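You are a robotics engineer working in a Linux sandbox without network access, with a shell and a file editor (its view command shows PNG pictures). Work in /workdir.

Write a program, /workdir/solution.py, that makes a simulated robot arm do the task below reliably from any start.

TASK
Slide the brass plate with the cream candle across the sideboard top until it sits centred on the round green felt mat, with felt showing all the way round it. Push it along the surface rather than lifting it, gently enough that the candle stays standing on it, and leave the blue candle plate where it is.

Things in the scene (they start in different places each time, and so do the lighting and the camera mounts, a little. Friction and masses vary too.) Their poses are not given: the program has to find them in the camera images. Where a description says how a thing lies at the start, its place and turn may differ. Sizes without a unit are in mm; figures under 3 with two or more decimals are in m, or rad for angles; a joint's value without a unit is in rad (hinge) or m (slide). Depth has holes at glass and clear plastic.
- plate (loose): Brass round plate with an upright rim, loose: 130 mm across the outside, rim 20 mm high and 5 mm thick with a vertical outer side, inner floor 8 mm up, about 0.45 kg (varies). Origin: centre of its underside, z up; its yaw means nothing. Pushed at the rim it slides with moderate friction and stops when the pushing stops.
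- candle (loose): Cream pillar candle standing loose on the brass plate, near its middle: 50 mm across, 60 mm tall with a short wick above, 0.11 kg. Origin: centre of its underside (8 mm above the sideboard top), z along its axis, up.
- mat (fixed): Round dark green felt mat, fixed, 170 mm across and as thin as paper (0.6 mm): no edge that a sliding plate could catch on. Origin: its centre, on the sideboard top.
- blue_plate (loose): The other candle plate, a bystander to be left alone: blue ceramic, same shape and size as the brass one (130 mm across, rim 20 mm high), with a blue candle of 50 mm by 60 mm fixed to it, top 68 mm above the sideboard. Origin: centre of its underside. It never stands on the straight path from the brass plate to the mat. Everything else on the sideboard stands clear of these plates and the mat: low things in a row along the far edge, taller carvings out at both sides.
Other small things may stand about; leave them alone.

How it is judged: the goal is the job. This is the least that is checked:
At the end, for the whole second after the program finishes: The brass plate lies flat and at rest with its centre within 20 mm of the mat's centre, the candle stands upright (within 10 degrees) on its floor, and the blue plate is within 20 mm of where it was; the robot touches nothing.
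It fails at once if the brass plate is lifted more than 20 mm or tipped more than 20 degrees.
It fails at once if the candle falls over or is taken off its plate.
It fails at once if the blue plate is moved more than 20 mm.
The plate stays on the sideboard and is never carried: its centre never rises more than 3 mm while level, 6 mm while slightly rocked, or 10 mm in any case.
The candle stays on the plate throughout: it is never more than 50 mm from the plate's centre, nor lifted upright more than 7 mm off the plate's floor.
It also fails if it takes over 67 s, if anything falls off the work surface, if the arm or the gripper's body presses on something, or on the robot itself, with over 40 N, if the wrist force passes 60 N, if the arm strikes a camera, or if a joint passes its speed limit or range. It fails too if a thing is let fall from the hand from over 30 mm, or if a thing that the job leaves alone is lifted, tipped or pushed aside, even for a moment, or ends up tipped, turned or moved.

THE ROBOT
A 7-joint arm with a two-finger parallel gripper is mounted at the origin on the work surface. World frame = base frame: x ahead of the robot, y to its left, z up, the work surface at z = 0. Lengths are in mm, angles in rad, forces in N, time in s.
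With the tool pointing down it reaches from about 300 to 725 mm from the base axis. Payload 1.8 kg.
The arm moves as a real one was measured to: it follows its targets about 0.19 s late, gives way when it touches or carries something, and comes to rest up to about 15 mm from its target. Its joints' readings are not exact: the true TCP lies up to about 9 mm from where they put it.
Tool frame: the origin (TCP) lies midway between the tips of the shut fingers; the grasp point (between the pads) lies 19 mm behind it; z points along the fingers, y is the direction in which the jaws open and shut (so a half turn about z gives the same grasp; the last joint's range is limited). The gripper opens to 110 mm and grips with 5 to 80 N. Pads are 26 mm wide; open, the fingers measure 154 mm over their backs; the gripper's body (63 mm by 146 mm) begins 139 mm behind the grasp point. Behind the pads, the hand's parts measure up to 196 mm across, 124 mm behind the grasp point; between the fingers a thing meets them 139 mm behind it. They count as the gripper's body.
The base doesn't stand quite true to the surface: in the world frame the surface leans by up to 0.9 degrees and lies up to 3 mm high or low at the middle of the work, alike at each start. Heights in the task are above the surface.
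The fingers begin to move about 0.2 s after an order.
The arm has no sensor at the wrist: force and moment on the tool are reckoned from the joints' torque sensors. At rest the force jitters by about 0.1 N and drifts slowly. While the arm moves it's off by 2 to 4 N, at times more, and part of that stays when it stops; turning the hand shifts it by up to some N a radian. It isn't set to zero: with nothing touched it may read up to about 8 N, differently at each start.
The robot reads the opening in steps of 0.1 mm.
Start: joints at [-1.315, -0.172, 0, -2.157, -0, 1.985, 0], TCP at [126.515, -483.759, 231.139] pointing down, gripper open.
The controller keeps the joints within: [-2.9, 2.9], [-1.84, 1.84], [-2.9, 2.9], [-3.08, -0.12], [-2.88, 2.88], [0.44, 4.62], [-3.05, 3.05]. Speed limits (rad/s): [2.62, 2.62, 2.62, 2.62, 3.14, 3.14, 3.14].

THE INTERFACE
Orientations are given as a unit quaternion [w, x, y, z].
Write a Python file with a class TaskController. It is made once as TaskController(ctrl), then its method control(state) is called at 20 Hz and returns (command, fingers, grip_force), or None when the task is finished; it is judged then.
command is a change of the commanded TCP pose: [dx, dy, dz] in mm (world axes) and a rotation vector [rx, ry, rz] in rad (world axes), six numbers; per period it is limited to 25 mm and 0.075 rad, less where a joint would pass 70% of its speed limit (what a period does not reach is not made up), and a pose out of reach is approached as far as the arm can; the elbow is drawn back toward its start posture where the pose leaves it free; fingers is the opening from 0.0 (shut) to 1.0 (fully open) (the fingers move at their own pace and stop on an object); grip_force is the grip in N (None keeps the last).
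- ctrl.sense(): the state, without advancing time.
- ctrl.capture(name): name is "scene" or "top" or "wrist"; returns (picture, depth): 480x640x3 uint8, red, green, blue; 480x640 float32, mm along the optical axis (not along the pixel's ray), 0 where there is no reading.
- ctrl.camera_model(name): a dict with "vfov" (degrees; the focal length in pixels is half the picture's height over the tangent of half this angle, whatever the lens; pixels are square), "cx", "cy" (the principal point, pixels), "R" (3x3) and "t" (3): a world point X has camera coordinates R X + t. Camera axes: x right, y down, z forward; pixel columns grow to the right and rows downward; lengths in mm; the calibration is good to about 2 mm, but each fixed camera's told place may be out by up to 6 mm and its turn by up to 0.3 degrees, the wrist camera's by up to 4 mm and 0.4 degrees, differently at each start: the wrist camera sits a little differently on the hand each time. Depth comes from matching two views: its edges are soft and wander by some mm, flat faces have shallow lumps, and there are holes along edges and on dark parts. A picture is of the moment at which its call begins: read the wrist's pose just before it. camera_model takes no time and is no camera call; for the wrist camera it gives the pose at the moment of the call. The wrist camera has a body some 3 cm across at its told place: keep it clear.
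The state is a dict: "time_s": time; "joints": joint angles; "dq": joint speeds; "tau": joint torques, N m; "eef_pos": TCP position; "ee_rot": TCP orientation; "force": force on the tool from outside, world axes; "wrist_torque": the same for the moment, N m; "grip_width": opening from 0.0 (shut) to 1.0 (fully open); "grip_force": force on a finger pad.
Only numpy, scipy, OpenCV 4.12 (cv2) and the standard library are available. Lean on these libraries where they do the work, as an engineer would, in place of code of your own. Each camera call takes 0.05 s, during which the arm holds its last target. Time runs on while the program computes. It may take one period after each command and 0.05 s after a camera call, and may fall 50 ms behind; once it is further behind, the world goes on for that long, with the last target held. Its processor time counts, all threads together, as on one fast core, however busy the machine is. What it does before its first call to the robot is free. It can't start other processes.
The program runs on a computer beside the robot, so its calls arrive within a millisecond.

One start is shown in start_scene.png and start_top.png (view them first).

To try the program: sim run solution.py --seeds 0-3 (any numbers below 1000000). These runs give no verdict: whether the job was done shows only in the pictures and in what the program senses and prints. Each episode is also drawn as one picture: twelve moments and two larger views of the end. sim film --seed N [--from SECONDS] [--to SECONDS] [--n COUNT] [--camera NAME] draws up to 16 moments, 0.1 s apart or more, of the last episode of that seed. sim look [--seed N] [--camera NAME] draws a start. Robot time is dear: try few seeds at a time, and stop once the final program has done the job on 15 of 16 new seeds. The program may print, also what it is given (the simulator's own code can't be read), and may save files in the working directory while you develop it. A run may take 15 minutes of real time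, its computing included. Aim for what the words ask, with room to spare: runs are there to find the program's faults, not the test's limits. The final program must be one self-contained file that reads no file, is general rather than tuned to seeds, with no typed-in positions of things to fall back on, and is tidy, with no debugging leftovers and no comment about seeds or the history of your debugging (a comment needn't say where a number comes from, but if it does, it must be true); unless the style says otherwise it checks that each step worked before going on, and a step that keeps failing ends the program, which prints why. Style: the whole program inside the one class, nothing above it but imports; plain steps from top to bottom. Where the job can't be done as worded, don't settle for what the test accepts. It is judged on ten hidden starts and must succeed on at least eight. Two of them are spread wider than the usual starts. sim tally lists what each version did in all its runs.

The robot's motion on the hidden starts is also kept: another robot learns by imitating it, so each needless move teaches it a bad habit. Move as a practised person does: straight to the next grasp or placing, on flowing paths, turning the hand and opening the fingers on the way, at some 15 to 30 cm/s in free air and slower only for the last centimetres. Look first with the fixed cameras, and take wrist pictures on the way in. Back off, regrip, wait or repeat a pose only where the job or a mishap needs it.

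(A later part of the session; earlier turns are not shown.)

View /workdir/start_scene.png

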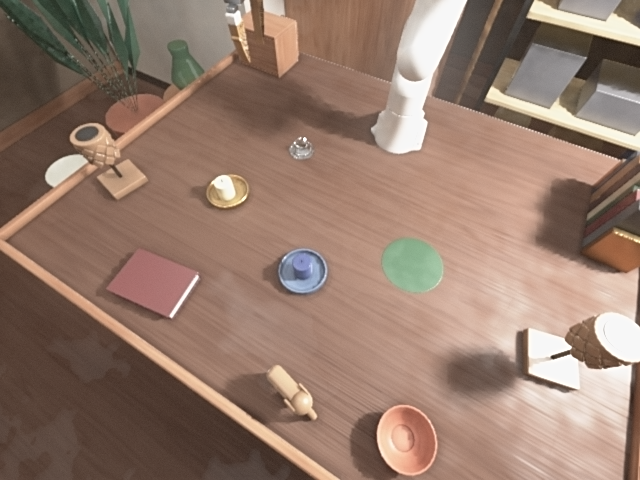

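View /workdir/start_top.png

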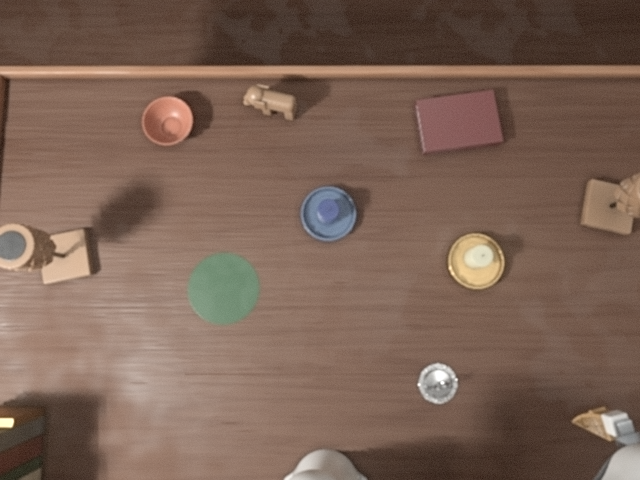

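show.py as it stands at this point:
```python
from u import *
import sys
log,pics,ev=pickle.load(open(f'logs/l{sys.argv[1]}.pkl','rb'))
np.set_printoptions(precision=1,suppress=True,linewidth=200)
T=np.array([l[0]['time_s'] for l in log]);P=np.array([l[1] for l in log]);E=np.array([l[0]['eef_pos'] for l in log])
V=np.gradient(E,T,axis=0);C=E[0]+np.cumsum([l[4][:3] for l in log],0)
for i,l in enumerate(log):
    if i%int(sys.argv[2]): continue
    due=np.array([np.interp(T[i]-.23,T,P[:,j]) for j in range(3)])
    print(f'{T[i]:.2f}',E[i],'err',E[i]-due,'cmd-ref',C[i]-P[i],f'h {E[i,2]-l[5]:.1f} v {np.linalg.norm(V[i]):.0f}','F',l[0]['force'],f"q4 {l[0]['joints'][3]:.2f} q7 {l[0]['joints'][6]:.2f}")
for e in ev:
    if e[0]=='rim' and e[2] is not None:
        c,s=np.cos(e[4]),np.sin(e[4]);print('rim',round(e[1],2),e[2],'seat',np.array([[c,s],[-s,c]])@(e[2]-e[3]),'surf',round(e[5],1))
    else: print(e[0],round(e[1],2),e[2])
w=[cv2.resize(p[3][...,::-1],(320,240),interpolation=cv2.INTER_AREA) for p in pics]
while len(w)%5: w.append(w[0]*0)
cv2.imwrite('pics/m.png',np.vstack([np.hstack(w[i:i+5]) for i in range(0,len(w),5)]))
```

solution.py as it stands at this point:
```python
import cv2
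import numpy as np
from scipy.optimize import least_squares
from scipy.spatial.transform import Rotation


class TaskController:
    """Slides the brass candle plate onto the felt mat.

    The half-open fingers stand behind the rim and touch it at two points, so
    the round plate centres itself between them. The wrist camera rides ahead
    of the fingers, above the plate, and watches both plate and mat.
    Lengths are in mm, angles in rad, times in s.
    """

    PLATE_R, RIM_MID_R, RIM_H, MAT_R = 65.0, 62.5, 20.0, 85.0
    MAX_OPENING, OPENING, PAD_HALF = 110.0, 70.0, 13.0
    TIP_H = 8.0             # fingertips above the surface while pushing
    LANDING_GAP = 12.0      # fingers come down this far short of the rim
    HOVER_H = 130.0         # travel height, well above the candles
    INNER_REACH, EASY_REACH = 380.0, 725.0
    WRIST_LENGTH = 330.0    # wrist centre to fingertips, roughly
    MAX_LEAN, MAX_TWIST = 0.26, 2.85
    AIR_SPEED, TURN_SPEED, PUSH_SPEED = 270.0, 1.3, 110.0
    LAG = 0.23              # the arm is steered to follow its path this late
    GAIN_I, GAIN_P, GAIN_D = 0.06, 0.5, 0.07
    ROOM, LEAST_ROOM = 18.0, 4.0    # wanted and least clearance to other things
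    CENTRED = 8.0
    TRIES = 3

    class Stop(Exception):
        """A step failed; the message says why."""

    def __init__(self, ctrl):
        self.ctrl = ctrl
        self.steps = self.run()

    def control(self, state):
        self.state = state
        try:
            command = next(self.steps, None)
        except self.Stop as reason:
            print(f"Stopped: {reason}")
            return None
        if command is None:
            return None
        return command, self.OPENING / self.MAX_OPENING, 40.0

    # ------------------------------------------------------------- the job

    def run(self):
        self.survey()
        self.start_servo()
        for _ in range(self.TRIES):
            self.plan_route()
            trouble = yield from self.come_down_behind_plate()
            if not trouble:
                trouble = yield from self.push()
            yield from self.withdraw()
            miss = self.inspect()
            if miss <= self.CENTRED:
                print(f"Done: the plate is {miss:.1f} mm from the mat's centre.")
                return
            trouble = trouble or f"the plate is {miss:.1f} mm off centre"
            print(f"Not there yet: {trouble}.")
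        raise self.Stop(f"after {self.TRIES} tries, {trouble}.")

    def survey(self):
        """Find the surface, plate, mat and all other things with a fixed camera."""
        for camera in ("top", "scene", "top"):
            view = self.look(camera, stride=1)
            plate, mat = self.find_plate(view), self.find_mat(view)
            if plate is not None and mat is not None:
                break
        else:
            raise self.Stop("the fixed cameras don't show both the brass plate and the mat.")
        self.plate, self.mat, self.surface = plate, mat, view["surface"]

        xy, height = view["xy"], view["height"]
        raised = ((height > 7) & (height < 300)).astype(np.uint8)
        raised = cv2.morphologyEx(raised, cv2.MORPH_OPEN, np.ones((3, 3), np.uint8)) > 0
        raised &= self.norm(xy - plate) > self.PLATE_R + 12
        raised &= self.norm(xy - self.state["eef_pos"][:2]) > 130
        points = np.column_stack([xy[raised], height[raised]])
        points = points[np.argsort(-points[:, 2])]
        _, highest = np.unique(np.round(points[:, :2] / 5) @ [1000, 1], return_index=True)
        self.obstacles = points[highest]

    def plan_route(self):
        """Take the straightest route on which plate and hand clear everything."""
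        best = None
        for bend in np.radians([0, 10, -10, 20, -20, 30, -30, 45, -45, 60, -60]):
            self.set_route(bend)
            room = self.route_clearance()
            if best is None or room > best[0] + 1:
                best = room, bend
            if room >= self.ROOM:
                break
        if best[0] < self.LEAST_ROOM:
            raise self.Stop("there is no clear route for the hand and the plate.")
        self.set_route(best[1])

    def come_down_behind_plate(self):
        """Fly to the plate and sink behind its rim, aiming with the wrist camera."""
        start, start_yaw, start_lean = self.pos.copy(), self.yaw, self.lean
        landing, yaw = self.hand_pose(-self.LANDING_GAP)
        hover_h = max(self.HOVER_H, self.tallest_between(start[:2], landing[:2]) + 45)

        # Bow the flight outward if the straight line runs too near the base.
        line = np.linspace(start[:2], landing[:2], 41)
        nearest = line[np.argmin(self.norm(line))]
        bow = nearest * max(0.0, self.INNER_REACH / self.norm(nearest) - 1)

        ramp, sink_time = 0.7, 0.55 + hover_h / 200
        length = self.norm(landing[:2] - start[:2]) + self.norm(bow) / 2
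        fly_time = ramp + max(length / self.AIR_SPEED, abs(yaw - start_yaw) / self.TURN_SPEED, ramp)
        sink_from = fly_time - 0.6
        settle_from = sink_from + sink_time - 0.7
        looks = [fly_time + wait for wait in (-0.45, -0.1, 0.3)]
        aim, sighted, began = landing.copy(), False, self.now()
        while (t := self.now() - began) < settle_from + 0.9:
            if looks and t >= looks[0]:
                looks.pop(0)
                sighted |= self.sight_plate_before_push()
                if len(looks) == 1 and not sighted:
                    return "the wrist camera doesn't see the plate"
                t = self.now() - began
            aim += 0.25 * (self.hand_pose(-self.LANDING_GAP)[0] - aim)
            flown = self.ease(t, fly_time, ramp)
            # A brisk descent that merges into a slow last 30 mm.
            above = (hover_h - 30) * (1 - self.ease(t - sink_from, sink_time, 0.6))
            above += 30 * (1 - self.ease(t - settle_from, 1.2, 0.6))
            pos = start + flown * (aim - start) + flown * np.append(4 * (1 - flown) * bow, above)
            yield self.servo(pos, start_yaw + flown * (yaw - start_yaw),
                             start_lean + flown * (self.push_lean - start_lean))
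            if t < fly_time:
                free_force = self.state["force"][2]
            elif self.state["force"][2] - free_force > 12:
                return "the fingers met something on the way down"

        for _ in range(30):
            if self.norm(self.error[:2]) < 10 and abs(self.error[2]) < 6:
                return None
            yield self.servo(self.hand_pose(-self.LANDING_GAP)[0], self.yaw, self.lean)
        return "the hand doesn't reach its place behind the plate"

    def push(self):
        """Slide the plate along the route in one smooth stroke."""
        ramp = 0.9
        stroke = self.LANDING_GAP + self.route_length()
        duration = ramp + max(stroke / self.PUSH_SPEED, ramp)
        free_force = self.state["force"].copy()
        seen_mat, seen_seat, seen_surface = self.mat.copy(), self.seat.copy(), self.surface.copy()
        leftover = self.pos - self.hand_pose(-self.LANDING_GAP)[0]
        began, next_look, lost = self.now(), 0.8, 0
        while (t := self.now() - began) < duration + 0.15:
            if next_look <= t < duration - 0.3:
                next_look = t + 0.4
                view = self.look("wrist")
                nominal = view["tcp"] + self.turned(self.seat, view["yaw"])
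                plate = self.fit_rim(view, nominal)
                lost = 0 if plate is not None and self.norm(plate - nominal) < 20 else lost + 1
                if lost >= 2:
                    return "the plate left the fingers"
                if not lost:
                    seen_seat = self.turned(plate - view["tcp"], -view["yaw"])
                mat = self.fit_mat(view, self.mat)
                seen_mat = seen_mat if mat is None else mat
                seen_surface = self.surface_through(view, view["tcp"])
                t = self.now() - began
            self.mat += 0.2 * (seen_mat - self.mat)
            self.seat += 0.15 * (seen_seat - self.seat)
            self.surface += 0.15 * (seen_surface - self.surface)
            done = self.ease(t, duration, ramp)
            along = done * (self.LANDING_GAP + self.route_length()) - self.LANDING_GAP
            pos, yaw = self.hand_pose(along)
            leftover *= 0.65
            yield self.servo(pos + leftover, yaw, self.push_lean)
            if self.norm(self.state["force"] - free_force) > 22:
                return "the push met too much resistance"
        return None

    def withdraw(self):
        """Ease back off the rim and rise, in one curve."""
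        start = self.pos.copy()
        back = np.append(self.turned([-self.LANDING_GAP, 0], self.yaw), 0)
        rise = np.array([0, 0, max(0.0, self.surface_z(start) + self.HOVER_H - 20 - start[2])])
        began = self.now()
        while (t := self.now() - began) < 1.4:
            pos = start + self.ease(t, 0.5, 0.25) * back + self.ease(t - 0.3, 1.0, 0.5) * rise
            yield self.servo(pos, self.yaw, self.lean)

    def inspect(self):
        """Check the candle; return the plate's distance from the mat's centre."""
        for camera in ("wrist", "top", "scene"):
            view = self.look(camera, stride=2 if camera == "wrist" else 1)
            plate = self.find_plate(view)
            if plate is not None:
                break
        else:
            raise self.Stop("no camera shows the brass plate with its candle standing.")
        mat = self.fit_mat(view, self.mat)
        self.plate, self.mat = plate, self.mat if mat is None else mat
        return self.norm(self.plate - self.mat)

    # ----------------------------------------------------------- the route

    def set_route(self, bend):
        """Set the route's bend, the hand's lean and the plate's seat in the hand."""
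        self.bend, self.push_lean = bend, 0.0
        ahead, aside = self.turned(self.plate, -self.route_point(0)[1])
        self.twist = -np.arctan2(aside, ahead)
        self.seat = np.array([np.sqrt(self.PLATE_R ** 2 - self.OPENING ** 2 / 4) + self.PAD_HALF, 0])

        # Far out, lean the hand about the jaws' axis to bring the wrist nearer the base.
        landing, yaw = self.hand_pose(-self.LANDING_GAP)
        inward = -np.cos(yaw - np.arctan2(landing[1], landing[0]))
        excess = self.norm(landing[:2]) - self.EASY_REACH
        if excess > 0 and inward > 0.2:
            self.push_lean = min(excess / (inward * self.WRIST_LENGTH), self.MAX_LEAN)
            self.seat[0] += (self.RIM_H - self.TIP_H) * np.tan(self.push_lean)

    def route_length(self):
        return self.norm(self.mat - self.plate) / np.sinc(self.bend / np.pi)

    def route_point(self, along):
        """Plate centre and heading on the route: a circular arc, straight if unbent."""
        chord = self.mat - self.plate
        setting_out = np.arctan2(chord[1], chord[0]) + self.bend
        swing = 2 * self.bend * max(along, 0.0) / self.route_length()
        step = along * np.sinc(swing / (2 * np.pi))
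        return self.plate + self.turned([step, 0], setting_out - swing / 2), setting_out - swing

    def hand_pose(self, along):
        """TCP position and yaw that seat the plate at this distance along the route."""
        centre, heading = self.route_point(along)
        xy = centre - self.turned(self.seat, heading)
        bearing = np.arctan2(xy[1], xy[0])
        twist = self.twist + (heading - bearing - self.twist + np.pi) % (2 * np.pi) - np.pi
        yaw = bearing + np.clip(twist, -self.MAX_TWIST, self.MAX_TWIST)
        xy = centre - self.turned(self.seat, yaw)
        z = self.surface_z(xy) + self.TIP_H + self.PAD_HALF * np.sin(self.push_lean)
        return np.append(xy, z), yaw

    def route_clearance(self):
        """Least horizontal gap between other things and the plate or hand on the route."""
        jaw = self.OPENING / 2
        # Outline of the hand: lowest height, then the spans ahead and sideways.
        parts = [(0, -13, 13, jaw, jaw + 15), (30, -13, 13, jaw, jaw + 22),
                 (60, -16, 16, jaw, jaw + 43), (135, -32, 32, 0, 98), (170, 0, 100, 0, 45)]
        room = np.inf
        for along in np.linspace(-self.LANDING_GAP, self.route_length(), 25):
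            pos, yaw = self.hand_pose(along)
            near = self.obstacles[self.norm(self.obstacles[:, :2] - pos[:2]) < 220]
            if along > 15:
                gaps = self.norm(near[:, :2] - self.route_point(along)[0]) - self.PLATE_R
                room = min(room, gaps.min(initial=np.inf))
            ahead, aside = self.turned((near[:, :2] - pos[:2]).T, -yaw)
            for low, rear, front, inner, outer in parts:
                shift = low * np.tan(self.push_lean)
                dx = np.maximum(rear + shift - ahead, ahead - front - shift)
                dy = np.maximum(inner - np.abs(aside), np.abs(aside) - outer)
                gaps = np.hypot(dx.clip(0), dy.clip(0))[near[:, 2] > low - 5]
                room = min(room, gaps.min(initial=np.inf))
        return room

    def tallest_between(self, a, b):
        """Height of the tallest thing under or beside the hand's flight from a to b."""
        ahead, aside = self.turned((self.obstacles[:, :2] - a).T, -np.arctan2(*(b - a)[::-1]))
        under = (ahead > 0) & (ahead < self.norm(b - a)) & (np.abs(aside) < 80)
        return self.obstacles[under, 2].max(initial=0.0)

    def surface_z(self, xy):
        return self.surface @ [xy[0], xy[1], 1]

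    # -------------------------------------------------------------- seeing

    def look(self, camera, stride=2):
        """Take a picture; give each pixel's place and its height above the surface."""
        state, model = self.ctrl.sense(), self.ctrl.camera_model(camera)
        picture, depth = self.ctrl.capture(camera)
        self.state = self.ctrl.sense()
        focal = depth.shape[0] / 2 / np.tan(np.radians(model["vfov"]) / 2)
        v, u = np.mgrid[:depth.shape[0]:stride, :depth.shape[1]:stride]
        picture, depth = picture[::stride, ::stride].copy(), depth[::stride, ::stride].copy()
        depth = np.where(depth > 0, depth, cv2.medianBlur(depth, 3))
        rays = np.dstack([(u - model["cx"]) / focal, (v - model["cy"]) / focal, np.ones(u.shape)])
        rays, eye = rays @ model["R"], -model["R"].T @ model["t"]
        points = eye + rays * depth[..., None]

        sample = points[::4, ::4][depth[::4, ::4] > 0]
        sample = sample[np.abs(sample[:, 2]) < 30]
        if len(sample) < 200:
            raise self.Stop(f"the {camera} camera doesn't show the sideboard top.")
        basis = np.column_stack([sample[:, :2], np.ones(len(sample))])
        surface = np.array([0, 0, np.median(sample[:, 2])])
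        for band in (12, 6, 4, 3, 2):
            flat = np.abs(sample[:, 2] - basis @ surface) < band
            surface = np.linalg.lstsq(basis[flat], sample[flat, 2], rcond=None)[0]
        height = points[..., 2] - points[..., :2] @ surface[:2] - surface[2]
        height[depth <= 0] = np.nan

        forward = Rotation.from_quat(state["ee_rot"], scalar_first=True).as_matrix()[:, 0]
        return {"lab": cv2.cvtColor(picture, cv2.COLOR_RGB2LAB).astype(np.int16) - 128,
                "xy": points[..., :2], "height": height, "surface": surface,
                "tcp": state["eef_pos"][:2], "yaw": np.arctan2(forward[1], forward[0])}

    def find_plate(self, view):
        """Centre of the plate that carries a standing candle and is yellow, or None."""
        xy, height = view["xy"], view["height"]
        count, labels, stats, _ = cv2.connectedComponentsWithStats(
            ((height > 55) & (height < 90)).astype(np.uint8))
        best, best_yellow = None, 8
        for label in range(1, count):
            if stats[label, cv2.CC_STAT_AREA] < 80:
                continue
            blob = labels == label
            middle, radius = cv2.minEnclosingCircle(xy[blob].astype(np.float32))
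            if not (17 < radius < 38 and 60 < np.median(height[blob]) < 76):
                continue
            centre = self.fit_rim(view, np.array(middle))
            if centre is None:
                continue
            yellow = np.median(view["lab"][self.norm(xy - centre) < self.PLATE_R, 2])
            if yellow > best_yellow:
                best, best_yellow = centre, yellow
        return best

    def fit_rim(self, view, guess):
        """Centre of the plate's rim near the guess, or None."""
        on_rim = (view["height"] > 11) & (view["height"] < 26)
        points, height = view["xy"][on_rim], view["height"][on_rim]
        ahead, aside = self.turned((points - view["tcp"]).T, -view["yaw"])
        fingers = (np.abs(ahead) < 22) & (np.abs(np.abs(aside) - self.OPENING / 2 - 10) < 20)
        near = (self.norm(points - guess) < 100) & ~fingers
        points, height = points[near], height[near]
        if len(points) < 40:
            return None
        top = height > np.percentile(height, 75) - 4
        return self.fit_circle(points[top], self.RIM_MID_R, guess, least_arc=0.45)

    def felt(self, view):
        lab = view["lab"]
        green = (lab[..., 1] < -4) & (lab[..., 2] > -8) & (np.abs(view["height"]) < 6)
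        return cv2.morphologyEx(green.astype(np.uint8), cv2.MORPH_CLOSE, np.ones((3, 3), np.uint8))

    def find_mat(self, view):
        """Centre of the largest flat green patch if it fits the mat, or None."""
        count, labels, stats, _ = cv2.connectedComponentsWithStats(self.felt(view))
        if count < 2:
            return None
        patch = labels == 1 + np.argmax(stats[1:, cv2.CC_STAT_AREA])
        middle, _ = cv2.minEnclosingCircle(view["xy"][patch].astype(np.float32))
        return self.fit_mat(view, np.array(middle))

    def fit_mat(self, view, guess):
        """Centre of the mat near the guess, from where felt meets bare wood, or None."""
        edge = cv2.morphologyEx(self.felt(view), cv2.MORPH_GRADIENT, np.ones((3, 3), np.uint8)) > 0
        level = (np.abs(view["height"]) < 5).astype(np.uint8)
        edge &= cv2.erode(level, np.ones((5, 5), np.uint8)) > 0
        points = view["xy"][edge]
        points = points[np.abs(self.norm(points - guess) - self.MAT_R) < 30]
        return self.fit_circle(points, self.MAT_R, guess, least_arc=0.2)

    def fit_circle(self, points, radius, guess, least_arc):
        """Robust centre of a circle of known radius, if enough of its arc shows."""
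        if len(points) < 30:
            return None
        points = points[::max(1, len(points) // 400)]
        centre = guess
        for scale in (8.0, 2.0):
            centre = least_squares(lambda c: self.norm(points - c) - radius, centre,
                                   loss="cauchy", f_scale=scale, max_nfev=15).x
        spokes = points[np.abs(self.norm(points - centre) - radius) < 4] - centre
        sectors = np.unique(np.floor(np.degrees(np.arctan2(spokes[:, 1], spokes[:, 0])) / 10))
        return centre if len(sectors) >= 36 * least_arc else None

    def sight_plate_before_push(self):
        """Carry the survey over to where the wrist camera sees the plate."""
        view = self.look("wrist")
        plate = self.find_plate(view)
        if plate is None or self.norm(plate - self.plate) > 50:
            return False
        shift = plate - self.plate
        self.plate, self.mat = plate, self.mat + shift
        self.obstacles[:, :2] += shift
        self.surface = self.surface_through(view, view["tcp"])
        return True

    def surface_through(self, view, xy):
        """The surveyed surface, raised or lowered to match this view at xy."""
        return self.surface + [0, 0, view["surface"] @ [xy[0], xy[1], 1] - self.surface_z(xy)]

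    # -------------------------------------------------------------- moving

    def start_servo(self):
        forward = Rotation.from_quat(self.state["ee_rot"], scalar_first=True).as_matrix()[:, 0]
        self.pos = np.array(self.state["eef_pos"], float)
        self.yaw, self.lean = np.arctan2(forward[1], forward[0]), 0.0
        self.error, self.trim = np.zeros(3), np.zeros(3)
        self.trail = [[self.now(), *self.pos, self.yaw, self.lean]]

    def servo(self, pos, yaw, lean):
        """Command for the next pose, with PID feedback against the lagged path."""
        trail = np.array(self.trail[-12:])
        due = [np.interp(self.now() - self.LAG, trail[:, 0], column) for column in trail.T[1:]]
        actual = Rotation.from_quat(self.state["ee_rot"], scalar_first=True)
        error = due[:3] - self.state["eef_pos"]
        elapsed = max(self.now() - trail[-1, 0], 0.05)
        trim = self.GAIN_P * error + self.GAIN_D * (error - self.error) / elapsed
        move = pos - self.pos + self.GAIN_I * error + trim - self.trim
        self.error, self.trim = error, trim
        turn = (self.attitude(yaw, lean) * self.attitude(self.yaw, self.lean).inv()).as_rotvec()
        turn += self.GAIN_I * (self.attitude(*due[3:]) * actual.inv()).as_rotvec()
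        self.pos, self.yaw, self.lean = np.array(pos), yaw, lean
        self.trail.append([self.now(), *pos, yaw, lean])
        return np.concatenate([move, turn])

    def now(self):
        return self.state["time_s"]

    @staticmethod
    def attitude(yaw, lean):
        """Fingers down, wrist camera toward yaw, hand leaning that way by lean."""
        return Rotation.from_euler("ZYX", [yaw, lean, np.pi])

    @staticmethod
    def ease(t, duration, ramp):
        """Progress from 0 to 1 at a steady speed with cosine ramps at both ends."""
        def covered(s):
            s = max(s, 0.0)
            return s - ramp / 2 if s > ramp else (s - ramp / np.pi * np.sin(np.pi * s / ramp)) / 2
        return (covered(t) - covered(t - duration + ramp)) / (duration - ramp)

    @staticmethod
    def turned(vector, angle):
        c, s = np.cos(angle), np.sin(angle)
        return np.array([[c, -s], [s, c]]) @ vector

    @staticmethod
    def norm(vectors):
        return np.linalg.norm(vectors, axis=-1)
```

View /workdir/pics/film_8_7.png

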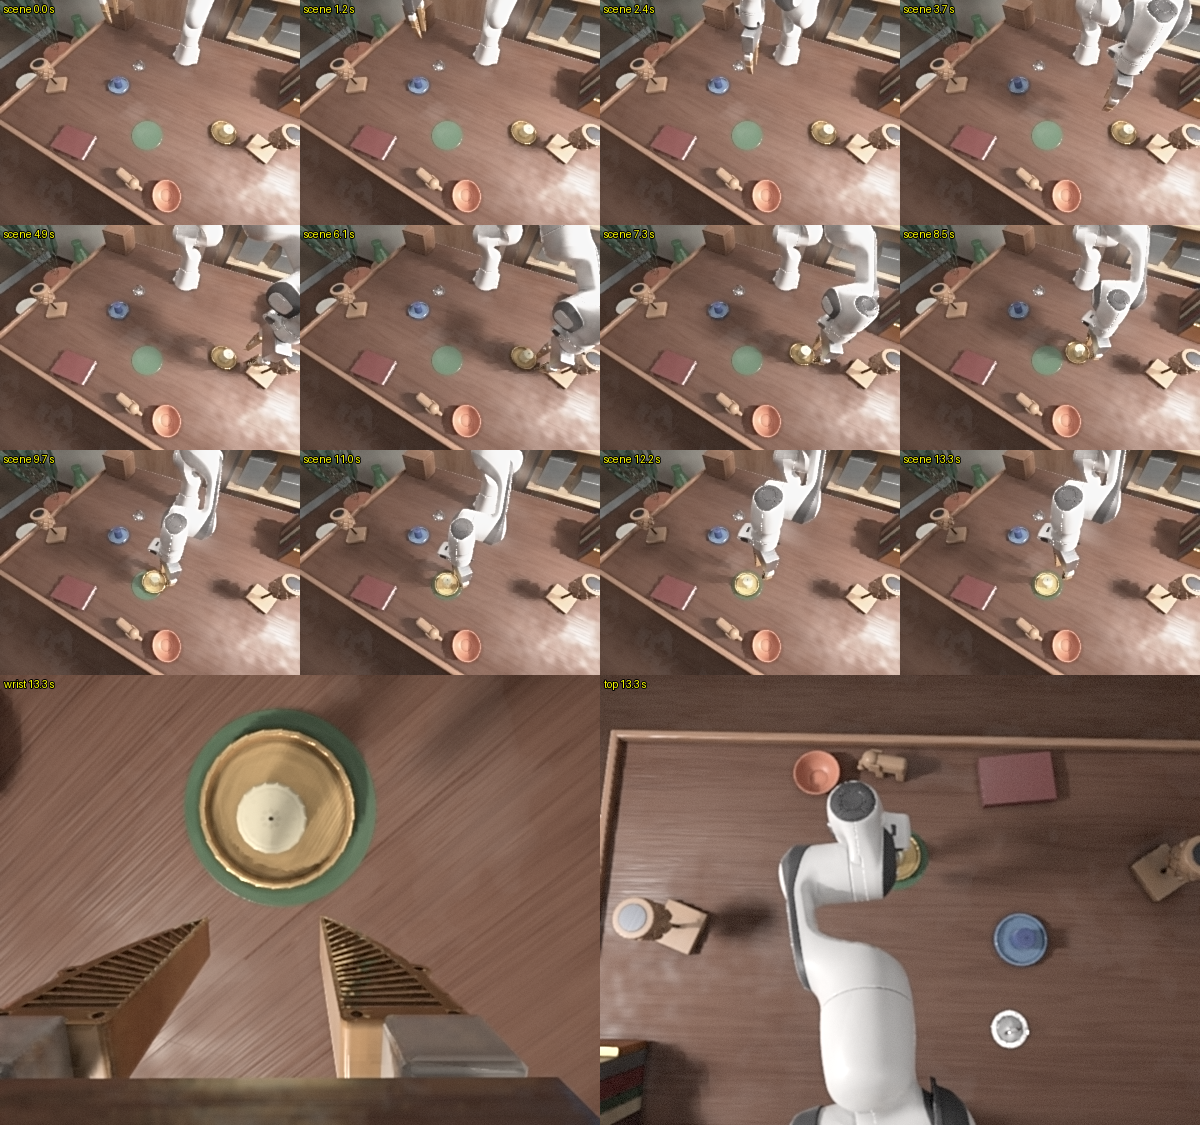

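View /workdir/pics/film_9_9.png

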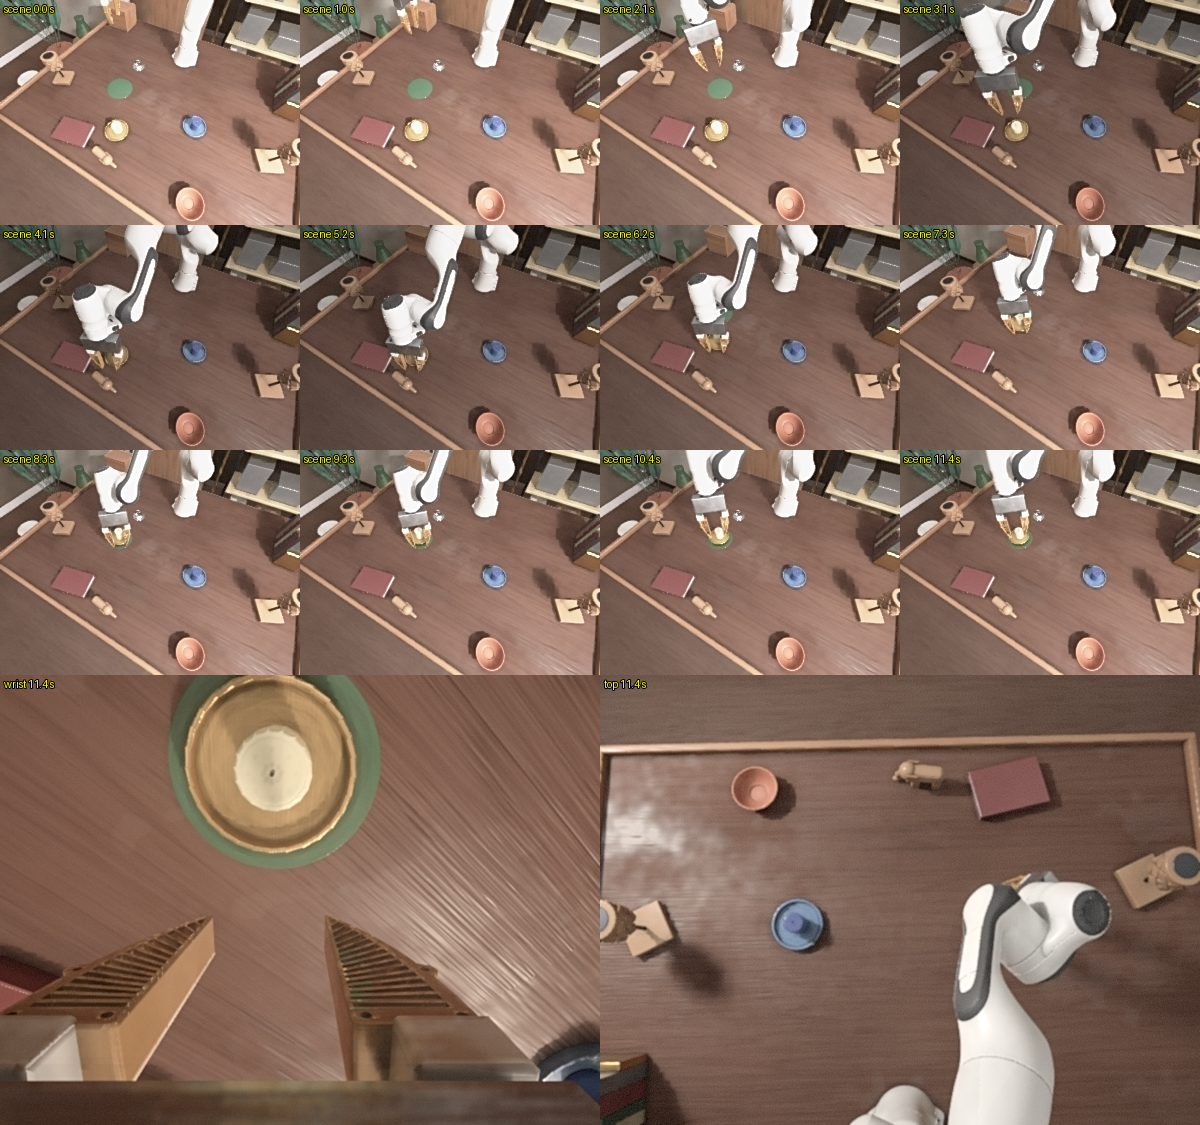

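```bash
cd /workdir; python3 - <<'E'
s=open('solution.py').read()
def rep(a,b):
    global s
    assert s.count(a)==1,a
    s=s.replace(a,b)
rep("0.06, 0.5, 0.07","0.09, 0.6, 0.07")
rep("< duration + 0.15:","< duration:")
rep("45, -45, 60, -60]","45, -45, 60, -60, 80, -80]")
rep('''            if not trouble:
                trouble = yield from self.push()
            yield from self.withdraw()
''','''            if trouble:
                yield from self.withdraw(back_off=0.0)
            else:
                trouble = yield from self.push()
                yield from self.withdraw(back_off=self.LANDING_GAP)
''')
rep("def withdraw(self):","def withdraw(self, back_off):")
rep("self.turned([-self.LANDING_GAP, 0], self.yaw)","self.turned([-back_off, 0], self.yaw)")
rep('''        parts = [(0, -13, 13, jaw, jaw + 15), (30, -13, 13, jaw, jaw + 22),
                 (60, -16, 16, jaw, jaw + 43), (135, -32, 32, 0, 98), (170, 0, 100, 0, 45)]
''','''        parts = [(0, -13, 13, jaw, jaw + 15), (30, -13, 13, jaw, jaw + 22),     # fingers
                 (60, -16, 16, jaw, jaw + 43), (135, -32, 32, 0, 98),           # roots, body
                 (170, 0, 100, 0, 45), (210, -55, 55, 0, 55)]                   # camera, wrist
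''')
open('solution.py','w').write(s)
E
cat solution.py tail.py > dev.py
cat dev.py - > dev2.py <<'E'
    def fit_mat(s,v,g):
        r=_Base.fit_mat(s,v,g)
        if r is not None and not getattr(s,'insp',0) and s.now()>1: r=r+[11,9]
        return r
    def inspect(s):
        s.insp=1; return super().inspect()
E
sim run dev.py --seeds 8; sim run dev2.py --seeds 6; python3 show.py 3 3 | cut -c1-130; python3 show.py 4 5| cut -c1-160
```

```text
seed 8: stopped at 0.05 s: the program stopped with an error, or used up its computing time (0.05 s)
  peaks (forces smoothed over 0.04 s; joint_speed as a share of its limit): {'wrist_N': 0.08, 'joint_speed': 0.0}
  printed:
    Traceback (most recent call last):
      File "/workdir/dev.py", line 467, in control
        r=super().control(st)
      File "/workdir/dev.py", line 41, in control
        command = next(self.steps, None)
      File "/workdir/dev.py", line 55, in run
        self.plan_route()
        ~~~~~~~~~~~~~~~^^
      File "/workdir/dev.py", line 465, in plan_route
        super().plan_route(); print('plate',s.plate.round(),'mat',s.mat.round(),'bend',np.degrees(s.bend).round(),'room',round(s.route_clearance()),'lean',round(s.push_lean,2))
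                                                                                                                         ~~~~~^^^^^^^^^^^^^^^^^^^^^
    OverflowError: cannot convert float infinity to integer
1 run
seed 6: ran (18.56 s, 0.26 s of it while the program computed)
  peaks (forces smoothed over 0.04 s; joint_speed as a share of its limit): {'wrist_N': 2.42, 'joint_speed': 0.45}
  printed:
    plate [ 527. -348.] mat [629.  20.] bend 0.0 room 106 lean 0.0
    Not there yet: the plate is 13.4 mm off centre.
    plate [645.  27.] mat [637.  16.] bend 0.0 room 86 lean 0.0
    Done: the plate is 5.0 mm from the mat's centre.
    log 3
seed 6 drawn, picture: /workdir/pics/film_11_6.png
1 run
0.05 [ 126.8 -484.3  232. ] err [0. 0. 0.] cmd-ref [0. 0. 0.] h 237.5 v 0 F [-0.7  3.8  0.4] q4 -2.16 q7 0.00
0.41 [ 126.9 -484.2  232. ] err [-2.4 -0.4  0.7] cmd-ref [ 3.1  0.5 -0.8] h 237.5 v 9 F [-1.   4.   0.4] q4 -2.16 q7 -0.00
0.56 [ 132.9 -482.6  231.7] err [-0.3  0.7  1.4] cmd-ref [-0.9 -1.3 -1.6] h 237.1 v 79 F [-2.   2.5  2.5] q4 -2.16 q7 -0.03
0.71 [ 147.3 -477.9  229. ] err [-0.2  3.1  2.4] cmd-ref [ 1.7 -3.6 -2.7] h 234.4 v 121 F [-4.3  2.6  0.6] q4 -2.16 q7 -0.09
0.86 [ 168.2 -474.5  222.6] err [-2.2  2.9  1.9] cmd-ref [ 3.1 -2.7 -2.2] h 227.9 v 179 F [-4.3  4.3  1.7] q4 -2.16 q7 -0.20
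1.01 [ 196.6 -469.7  213.2] err [-1.5  3.4 -0.3] cmd-ref [ 2.  -5.  -0.5] h 218.4 v 211 F [-4.   4.4  1. ] q4 -2.15 q7 -0.33
1.16 [ 225.6 -464.1  205.5] err [-0.8  4.5 -0.6] cmd-ref [ 2.4 -6.3 -1.5] h 210.7 v 192 F [-5.   4.3  1.2] q4 -2.14 q7 -0.47
1.31 [ 252.7 -461.3  199.6] err [-1.9  3.   0.9] cmd-ref [ 4.1 -5.3 -2.7] h 204.8 v 187 F [-5.8  3.4  1.2] q4 -2.12 q7 -0.62
1.46 [ 280.8 -457.6  192. ] err [-2.2  2.3  0.6] cmd-ref [ 4.1 -6.6 -1.7] h 197.0 v 203 F [-6.4  5.   1.1] q4 -2.10 q7 -0.77
1.61 [ 310.  -452.   184.1] err [-1.2  3.4  0. ] cmd-ref [ 3.7 -8.4 -1.8] h 189.1 v 203 F [-6.5  2.8  0.2] q4 -2.07 q7 -0.92
1.76 [ 338.9 -447.5  177.6] err [-0.7  3.5  0.9] cmd-ref [ 3.8 -8.8 -2.9] h 182.5 v 198 F [-8.1  1.3 -0.1] q4 -2.03 q7 -1.07
1.91 [ 367.6 -443.   170.4] err [-0.2  3.5  1. ] cmd-ref [  3.6 -10.   -2.8] h 175.3 v 198 F [-7.2  1.6  0.9] q4 -1.99 q7 -1.22
2.06 [ 395.3 -438.6  162.5] err [-0.8  3.5  0.5] cmd-ref [  4.7 -10.7  -2.6] h 167.3 v 192 F [-7.4  1.1  1.4] q4 -1.94 q7 -1.37
2.21 [ 423.5 -435.1  155.3] err [-0.9  2.6  0.7] cmd-ref [  4.4 -10.6  -3.2] h 160.1 v 199 F [-7.8  0.4  0.2] q4 -1.88 q7 -1.51
2.41 [ 461.2 -430.   145.3] err [-0.3  1.9  0.3] cmd-ref [  4.3 -11.1  -2.7] h 140.4 v 185 F [-7.  -0.7  1.5] q4 -1.80 q7 -1.70
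2.56 [ 483.6 -427.5  137.5] err [-0.8  1.2 -0.2] cmd-ref [  5.1 -10.6  -2.7] h 132.5 v 138 F [-6.7 -1.2  0.6] q4 -1.75 q7 -1.81
2.76 [ 502.8 -428.6  124.9] err [0.9 1.2 0. ] cmd-ref [  3.3 -11.9  -3. ] h 119.8 v 104 F [-6.7 -2.9  1.8] q4 -1.69 q7 -1.91
2.91 [ 506.9 -429.6  108.4] err [1.3 1.1 3.2] cmd-ref [  2.7 -10.8  -6.9] h 103.3 v 139 F [-5.6 -0.5  3.2] q4 -1.68 q7 -1.95
3.06 [ 509.2 -434.5   83.3] err [ 3.1 -3.5  2.4] cmd-ref [ 0.6 -6.5 -3.9] h 78.2 v 192 F [-4.5 -1.5  1.7] q4 -1.68 q7 -1.96
3.26 [ 509.  -432.9   47.1] err [ 2.7 -1.7 -3.4] cmd-ref [  1.6 -10.8  -0.5] h 42.0 v 135 F [-5.1 -1.7 -0.6] q4 -1.71 q7 -1.96
3.41 [ 509.1 -431.8   33.3] err [ 2.3 -1.2 -1.2] cmd-ref [ 0.4 -8.2 -3.9] h 28.2 v 65 F [-5.1 -1.9  0.5] q4 -1.71 q7 -1.96
3.56 [ 509.8 -433.7   25. ] err [ 2.5 -3.6  0.2] cmd-ref [-0.3 -5.8 -2.9] h 19.9 v 55 F [-4.6 -2.8  1.2] q4 -1.72 q7 -1.96
3.71 [ 508.9 -432.4   17.3] err [ 1.5 -2.6 -1.1] cmd-ref [ 0.5 -7.3 -1.5] h 12.3 v 42 F [-6.5 -1.9  0.4] q4 -1.73 q7 -1.96
3.86 [ 507.8 -431.7   14.1] err [ 0.3 -2.1 -0.5] cmd-ref [ 0.8 -5.9 -2.6] h 9.1 v 9 F [-6.1 -2.3 -0.2] q4 -1.74 q7 -1.96
4.01 [ 507.9 -432.9   13.9] err [ 0.2 -3.8  0.3] cmd-ref [ 0.3 -3.4 -2.7] h 8.8 v 7 F [-6.  -1.5 -0.4] q4 -1.74 q7 -1.96
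4.16 [ 509.1 -430.9   12. ] err [ 0.6 -4.7 -1.2] cmd-ref [-0.2 -2.4 -0.4] h 6.8 v 38 F [-5.9 -3.   0.9] q4 -1.74 q7 -1.95
4.31 [ 512.2 -424.     9.2] err [ 2.  -4.2 -4. ] cmd-ref [-2.  -1.8  2.1] h 4.0 v 66 F [-6.2 -3.1  0.4] q4 -1.75 q7 -1.94
4.51 [ 516.4 -411.     9.1] err [ 2.  -6.1 -4.1] cmd-ref [-1.3  2.1  1.8] h 3.8 v 71 F [-6.  -6.  -1.2] q4 -1.77 q7 -1.92
4.66 [ 519.3 -398.8    9.9] err [ 0.9 -8.5 -3.3] cmd-ref [-1.1  5.1  2.5] h 4.6 v 107 F [-7.3 -6.1 -0.5] q4 -1.80 q7 -1.90
4.81 [ 525.  -379.6   10. ] err [ 1.9 -5.  -3.3] cmd-ref [-3.3  1.6  3.4] h 4.6 v 147 F [-6.8 -3.4 -1. ] q4 -1.83 q7 -1.87
5.01 [ 531.5 -354.3   11. ] err [ 2.3 -0.8 -2.3] cmd-ref [-2.9  2.   3.3] h 5.6 v 98 F [-7.5 -2.9 -0.8] q4 -1.87 q7 -1.84
5.16 [ 534.1 -341.9   11.7] err [ 0.3 -4.4 -1.7] cmd-ref [-1.8  6.6  3.8] h 6.2 v 94 F [-6.6 -5.  -1.1] q4 -1.89 q7 -1.82
5.36 [ 540.4 -318.1   11.9] err [ 1.  -2.2 -1.6] cmd-ref [-3.5  3.   4.1] h 6.3 v 139 F [-7.7 -3.  -0.1] q4 -1.92 q7 -1.78
5.51 [ 544.7 -299.9   12.3] err [ 0.9 -0.1 -1.3] cmd-ref [-2.9  3.6  4.3] h 6.6 v 104 F [-6.6 -3.1  0.5] q4 -1.94 q7 -1.75
5.66 [ 547.9 -285.6   12.5] err [-0.2 -1.8 -1.2] cmd-ref [-2.1  5.7  4.7] h 6.7 v 102 F [-4.3 -4.6 -0.7] q4 -1.96 q7 -1.73
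5.86 [ 553.6 -264.    12.8] err [-0.3 -1.6 -1. ] cmd-ref [-2.5  5.   4.8] h 6.8 v 112 F [-5.6 -4.4 -1.8] q4 -1.97 q7 -1.69
6.01 [ 558.  -247.7   13. ] err [-0.3 -1.2 -0.9] cmd-ref [-2.4  5.   5. ] h 7.0 v 115 F [-7.3 -3.4 -1.9] q4 -1.99 q7 -1.67
6.21 [ 563.9 -225.5   13.3] err [-0.3 -0.3 -0.7] cmd-ref [-2.2  4.8  5.1] h 7.1 v 110 F [-5.7 -3.8  0.4] q4 -2.00 q7 -1.63
6.36 [ 567.8 -210.9   13.8] err [-0.8 -1.6 -0.3] cmd-ref [-1.5  7.   4.9] h 7.5 v 99 F [-6.9 -3.7 -1. ] q4 -2.01 q7 -1.61
6.51 [ 572.3 -195.    13.9] err [-0.7 -1.6 -0.3] cmd-ref [-1.8  6.   5.2] h 7.5 v 120 F [-7.5 -3.4 -1. ] q4 -2.01 q7 -1.58
6.71 [ 578.5 -172.1   14.2] err [-0.3 -0.  -0.2] cmd-ref [-1.7  5.8  5.1] h 7.6 v 103 F [-5.6 -4.  -0.7] q4 -2.01 q7 -1.54
6.86 [ 582.4 -157.6   14.3] err [-0.8 -1.4 -0.2] cmd-ref [-1.2  7.2  5.2] h 7.6 v 107 F [-6.7 -3.7 -0.4] q4 -2.02 q7 -1.51
7.06 [ 588.2 -135.1   14.5] err [-0.8 -0.1 -0.1] cmd-ref [-1.1  5.5  5.2] h 7.7 v 115 F [-7.3 -3.3 -0.3] q4 -2.02 q7 -1.48
7.21 [ 591.7 -119.5   14.6] err [-1.7 -0.5 -0.2] cmd-ref [0.2 6.7 5.3] h 7.6 v 105 F [-6.6 -5.1  0.7] q4 -2.02 q7 -1.45
7.36 [ 595.  -103.4   14.7] err [-2.8 -0.3 -0.2] cmd-ref [1.6 6.1 5.3] h 7.6 v 114 F [-6.5 -4.7  0.8] q4 -2.02 q7 -1.42
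7.56 [599.9 -81.7  15.8] err [-3.6  0.5  0.7] cmd-ref [2.6 6.1 4.1] h 8.5 v 103 F [-5.5 -4.3 -0.8] q4 -2.01 q7 -1.39
7.71 [606.4 -65.8  18.4] err [-4.6 -1.2  3.1] cmd-ref [4.5 7.6 1.3] h 10.9 v 135 F [-7.  -2.3  0.3] q4 -2.00 q7 -1.35
7.86 [616.5 -47.3  19.7] err [-2.7  1.7  4.3] cmd-ref [2.5 3.  0.9] h 12.1 v 131 F [-7.1 -2.  -0. ] q4 -1.98 q7 -1.31
8.01 [624.3 -35.4  18.6] err [0.5 4.4 3.1] cmd-ref [1.1 2.4 1.2] h 11.0 v 49 F [-6.6 -2.9  2. ] q4 -1.96 q7 -1.29
8.16 [625.7 -34.6  17.8] err [-0.4  1.   2.3] cmd-ref [3.7 5.7 0.7] h 10.2 v 5 F [-8.6 -3.1  1.2] q4 -1.95 q7 -1.29
8.31 [625.8 -34.5  17.5] err [-1.  -0.   1.9] cmd-ref [3.5 4.7 0.3] h 9.9 v 4 F [-8.  -3.4  0.7] q4 -1.94 q7 -1.28
8.46 [626.5 -35.   17.2] err [-0.1  0.5  1.6] cmd-ref [ 2.4  3.6 -0. ] h 9.6 v 11 F [-8.4 -1.8  1.2] q4 -1.93 q7 -1.28
8.61 [626.6 -38.3  16.5] err [1.8 2.8 0.9] cmd-ref [0.5 1.4 0.1] h 9.0 v 37 F [-6.4  0.1  0.9] q4 -1.92 q7 -1.28
8.76 [626.8 -44.4  16.8] err [ 3.3  1.2 -0.1] cmd-ref [-0.9  4.   1.3] h 9.2 v 33 F [-5.9 -0.8  0.8] q4 -1.92 q7 -1.28
8.91 [627.5 -46.2  21.4] err [ 4.2 -0.2 -5.9] cmd-ref [-2.   3.4  8.1] h 13.8 v 72 F [-6.5 -2.1 -1.5] q4 -1.91 q7 -1.29
9.06 [628.  -45.2  42. ] err [ 4.6  0.8 -8.7] cmd-ref [-3.6  2.5  8.6] h 34.4 v 204 F [-4.8 -1.4 -1.7] q4 -1.89 q7 -1.29
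9.21 [629.3 -45.7  78.2] err [ 6.   0.3 -2.4] cmd-ref [-6.1  3.4  2.5] h 70.7 v 245 F [-5.4 -2.8 -1.2] q4 -1.87 q7 -1.30
9.36 [628.6 -46.  108.3] err [ 5.3 -0.   3.5] cmd-ref [-5.8  3.   0.6] h 100.7 v 139 F [-5.8 -2.8  0.8] q4 -1.86 q7 -1.31
9.56 [626.8 -45.5 120. ] err [3.5 0.5 2.9] cmd-ref [-6.2  2.6  2.5] h 112.5 v 9 F [-5.2 -2.9  1. ] q4 -1.86 q7 -1.32
9.71 [625.4 -45.9 119.4] err [2.1 0.  1.9] cmd-ref [-5.9  3.2  1.9] h 111.9 v 8 F [-5.2 -2.   0.3] q4 -1.86 q7 -1.32
9.86 [624.6 -46.  119.2] err [ 1.3 -0.1  1.6] cmd-ref [-6.2  2.9  1.5] h 111.7 v 5 F [-5.  -1.9  0. ] q4 -1.86 q7 -1.32
10.01 [624.5 -44.9 119.1] err [0.7 0.2 1.3] cmd-ref [-5.9  2.9  1.4] h 111.5 v 8 F [-5.4 -0.9  0.1] q4 -1.86 q7 -1.32
10.16 [624.5 -42.9 119. ] err [-0.7 -0.8  0.6] cmd-ref [-4.6  4.   1.8] h 111.4 v 24 F [-6.  -2.7  2. ] q4 -1.86 q7 -1.25
10.31 [625.5 -37.2 119.5] err [-2.5 -0.4  0. ] cmd-ref [-3.2  3.1  1.8] h 111.9 v 53 F [-7.2 -1.9  0.5] q4 -1.86 q7 -1.12
10.46 [628.9 -29.  122.2] err [-2.6  0.6  1.2] cmd-ref [-3.2  2.4  0.1] h 114.6 v 65 F [-6.6 -0.7  0.2] q4 -1.85 q7 -0.93
10.61 [633.4 -21.4 124.2] err [-2.   0.6  1.6] cmd-ref [-3.   2.8  0.3] h 116.5 v 56 F [-7.7  0.1  1.6] q4 -1.83 q7 -0.73
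10.76 [637.2 -14.2 124.8] err [-2.1  0.1  0.6] cmd-ref [-2.1  3.   1. ] h 117.0 v 56 F [-8.5 -0.4  0.2] q4 -1.82 q7 -0.52
10.91 [641.2  -6.4 126.3] err [-1.9  0.2  0.5] cmd-ref [-2.   2.7  0.2] h 118.5 v 62 F [-8.  -0.4  0.1] q4 -1.80 q7 -0.31
11.06 [645.7   1.3 128.4] err [-1.3  0.3  0.9] cmd-ref [-2.   2.7 -0.1] h 120.5 v 58 F [-6.4  1.   0.7] q4 -1.78 q7 -0.10
11.21 [649.6   8.6 129.5] err [-1.2 -0.   0.4] cmd-ref [-1.3  2.9  0.4] h 121.6 v 55 F [-4.6  1.8  0.5] q4 -1.76 q7 0.10
11.36 [653.4  16.2 130.8] err [-1.3 -0.1  0.2] cmd-ref [-1.1  2.9  0.1] h 122.9 v 59 F [-6.2  1.6  1.1] q4 -1.74 q7 0.31
11.51 [657.6  23.9 132.7] err [-1.  -0.1  0.5] cmd-ref [-1.1  2.8 -0.2] h 124.7 v 59 F [-4.7  3.   0.6] q4 -1.72 q7 0.51
11.66 [661.5  31.5 134.1] err [-0.9 -0.2  0.2] cmd-ref [-0.7  3.1  0.1] h 126.1 v 57 F [-3.7  2.2  1. ] q4 -1.69 q7 0.72
11.81 [665.2  39.  135.4] err [-1.  -0.3 -0. ] cmd-ref [-0.4  3.1  0.1] h 127.4 v 58 F [-4.4  2.8  1.1] q4 -1.67 q7 0.92
11.96 [669.2  46.7 137.2] err [-0.9 -0.2  0.1] cmd-ref [-0.3  3.1 -0.2] h 129.1 v 59 F [-2.7  3.2 -0. ] q4 -1.65 q7 1.12
12.11 [673.1  54.4 138.7] err [-0.9 -0.2  0.1] cmd-ref [0.  3.2 0. ] h 130.6 v 58 F [-2.6  2.1 -0. ] q4 -1.62 q7 1.32
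12.26 [676.8  62.1 140.1] err [-1.  -0.2 -0.1] cmd-ref [0.4 3.2 0.1] h 132.0 v 58 F [-1.   2.   0.7] q4 -1.60 q7 1.52
12.41 [680.7  69.8 141.8] err [-1.  -0.2 -0. ] cmd-ref [ 0.6  3.2 -0. ] h 133.6 v 59 F [-1.1  3.1  0.6] q4 -1.57 q7 1.73
12.61 [685.8  79.7 143.8] err [-0.9 -0.1 -0.1] cmd-ref [0.7 3.3 0.2] h 134.1 v 51 F [1.2 1.3 0.5] q4 -1.53 q7 1.98
12.76 [689.2  85.6 143. ] err [-0.4  0.2  0.4] cmd-ref [ 0.3  2.8 -0.7] h 133.4 v 42 F [1.5 0.8 1.5] q4 -1.52 q7 2.12
12.96 [687.5  88.5 130.7] err [-4.2 -0.2  2.1] cmd-ref [ 5.9  4.  -2.6] h 121.0 v 100 F [1.7 1.5 1. ] q4 -1.51 q7 2.25
13.11 [687.2  88.1 112.8] err [-4.8 -1.2  5.7] cmd-ref [ 3.7  4.4 -6.2] h 103.1 v 159 F [0.  0.5 2.1] q4 -1.51 q7 2.28
13.31 [693.4  89.1  73.6] err [ 1.8 -0.4 -0.2] cmd-ref [-0.   3.4  0.8] h 63.8 v 204 F [ 1.4  0.7 -0.2] q4 -1.52 q7 2.29
13.46 [690.8  89.7  48.6] err [-0.7  0.1 -3.7] cmd-ref [4.4 3.6 0.8] h 38.9 v 116 F [ 1.   1.5 -0.3] q4 -1.55 q7 2.29
13.61 [690.8  90.3  37.2] err [-0.4 -0.1 -0. ] cmd-ref [ 2.1  3.8 -3.1] h 27.4 v 55 F [0.4 0.6 1.4] q4 -1.56 q7 2.29
13.76 [692.5  91.4  29.3] err [1.6 0.5 1. ] cmd-ref [ 1.2  3.  -1.7] h 19.6 v 58 F [1.  1.  1.7] q4 -1.56 q7 2.29
13.91 [690.9  92.4  21.5] err [-0.   1.2 -0.7] cmd-ref [ 3.4  2.3 -0.5] h 11.8 v 40 F [1.1 0.2 0.4] q4 -1.58 q7 2.29
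14.06 [690.1  93.3  19.1] err [-0.7  2.   0. ] cmd-ref [ 2.8  1.3 -2.1] h 9.3 v 8 F [0.9 0.8 0.5] q4 -1.58 q7 2.29
14.21 [691.   93.8  18.9] err [0.4 2.7 0.8] cmd-ref [ 1.7  0.4 -2.1] h 9.2 v 7 F [0.7 1.4 0.5] q4 -1.58 q7 2.29
14.36 [691.2  92.6  17.5] err [ 1.2  2.4 -0.3] cmd-ref [ 1.3  0.4 -0.6] h 7.8 v 18 F [1.4 2.1 0.5] q4 -1.59 q7 2.29
14.51 [690.6  90.5  15.6] err [ 1.8  1.9 -2.1] cmd-ref [ 0.4 -0.   0.9] h 5.9 v 18 F [0.3 2.2 1. ] q4 -1.59 q7 2.29
14.71 [689.6  87.1  14.3] err [ 3.5  2.  -3.4] cmd-ref [-1.5 -0.7  1.9] h 4.7 v 22 F [1.  1.6 1.4] q4 -1.60 q7 2.29
14.86 [688.   83.8  14.8] err [ 2.7  1.9 -2.9] cmd-ref [-0.4 -1.   1.8] h 5.2 v 28 F [0.1 2.6 2.2] q4 -1.61 q7 2.29
15.06 [688.   80.1  15.6] err [ 0.5  2.3 -2. ] cmd-ref [-0.  -2.4  2.2] h 6.1 v 12 F [ 0.8  2.8 -0.4] q4 -1.61 q7 2.32
15.21 [688.1  78.4  15.6] err [ 0.7  3.2 -2. ] cmd-ref [-1.1 -3.6  2.9] h 6.1 v 15 F [1.3 3.1 0.3] q4 -1.61 q7 2.34
15.36 [688.   75.1  15.5] err [ 2.5  3.2 -2. ] cmd-ref [-2.9 -3.9  3.3] h 6.1 v 26 F [2.  3.5 0.6] q4 -1.62 q7 2.35
15.51 [686.8  71.2  15.7] err [ 2.4  1.6 -1.8] cmd-ref [-2.7 -2.9  3.7] h 6.2 v 25 F [ 1.8  3.1 -0.2] q4 -1.63 q7 2.36
15.66 [685.6  69.1  16. ] err [ 1.7  0.6 -1.4] cmd-ref [-2.8 -3.2  3.8] h 6.6 v 8 F [1.5 3.1 0. ] q4 -1.64 q7 2.37
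15.81 [685.4  68.9  16.4] err [ 1.7  0.8 -1. ] cmd-ref [-3.6 -3.8  3.9] h 6.9 v 1 F [ 2.6  3.6 -1. ] q4 -1.64 q7 2.37
15.96 [685.4  69.1  16.4] err [ 1.   0.2 -1. ] cmd-ref [-2.7 -2.9  4.4] h 6.9 v 3 F [ 3.1  2.5 -1.1] q4 -1.64 q7 2.38
16.11 [685.6  70.5  16.6] err [-2.8 -2.6 -0.8] cmd-ref [ 1.1 -0.1  4.1] h 7.1 v 26 F [1.2 1.4 0.1] q4 -1.64 q7 2.38
16.26 [689.   76.   19.9] err [-2.6 -0.5  1.1] cmd-ref [-1.5 -4.1  2.3] h 10.4 v 63 F [0.8 0.3 0.2] q4 -1.63 q7 2.39
16.41 [694.3  78.7  26.9] err [ 2.5  1.8 -2.2] cmd-ref [-5.1 -4.   8.1] h 17.4 v 72 F [ 1.1  1.4 -1.5] q4 -1.62 q7 2.40
16.56 [693.3  75.9  45.3] err [ 1.4 -1.  -7.3] cmd-ref [-2.2 -1.  11.1] h 35.8 v 189 F [ 0.7  2.  -3.1] q4 -1.60 q7 2.40
16.71 [692.9  76.5  81.2] err [ 1.1 -0.4 -1.2] cmd-ref [-3.9 -3.5  3.1] h 71.7 v 256 F [ 2.4 -0.4  0.8] q4 -1.57 q7 2.40
16.86 [694.5  78.5 112.8] err [2.7 1.6 6.1] cmd-ref [-5.3 -4.3 -0.1] h 103.3 v 135 F [0. 1. 2.] q4 -1.54 q7 2.40
17.01 [693.2  76.9 121.6] err [ 1.4 -0.   3.8] cmd-ref [-3.9 -2.1  4. ] h 112.1 v 25 F [1.4 1.1 0.2] q4 -1.54 q7 2.40
rim 0.05 [ 527.5 -348. ] seat [-30.4 422.2] surf -5.5
rim 0.05 [470.8 276. ] seat [-648.3  525.3] surf -5.5
rim 2.41 [ 526.9 -355. ] seat [105.9 -14. ] surf 4.8
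rim 2.76 [ 527.6 -354.4] seat [79.2 -2.4] surf 5.1
rim 3.16 [ 528.7 -352.7] seat [84.7  2.4] surf 5.1
rim 4.51 [ 531.8 -348.4] seat [67.9  1.1] surf 5.1
rim 4.96 [ 546.1 -300.9] seat [67.   0.2] surf 5.3
rim 5.36 [ 556.  -260.3] seat [66.9  0.3] surf 5.5
rim 5.76 [ 566.6 -216.1] seat [66.8  0.4] surf 5.8
rim 6.21 [ 579.9 -166.4] seat [66.8  0.3] surf 6.2
rim 6.61 [ 591.5 -124.6] seat [66.8  0.3] surf 6.5
rim 7.01 [602.9 -82.2] seat [66.8  0.3] surf 6.9
rim 7.46 [613.6 -33.3] seat [66.7  0.3] surf 7.3
rim 9.56 [644.6  26.8] seat [74.3  5. ] surf 8.2
rim 12.56 [644.4  25. ] seat [ 57.6 -26.1] surf 9.6
rim 12.56 [478.4 268.5] seat [-140.2 -244.6] surf 9.6
rim 12.91 [643.8  25.5] seat [77.4 -5.4] surf 9.7
rim 12.91 [476.8 268.4] seat [ -38.7 -276.4] surf 9.7
rim 13.31 [643.2  27.3] seat [78.8 -2.2] surf 9.8
rim 14.66 [642.7  29.4] seat [76.2 -1.7] surf 9.5
rim 15.06 [642.7  28.3] seat [69.1 -2.2] surf 9.5
rim 17.11 [640.8  15.7] seat [79.6  3.2] surf 9.8
Traceback (most recent call last):
  File "/workdir/show.py", line 3, in <module>
    log,pics,ev=pickle.load(open(f'logs/l{sys.argv[1]}.pkl','rb'))
                            ~~~~^^^^^^^^^^^^^^^^^^^^^^^^^^^^^^^^^
FileNotFoundError: [Errno 2] No such file or directory: 'logs/l4.pkl'
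```

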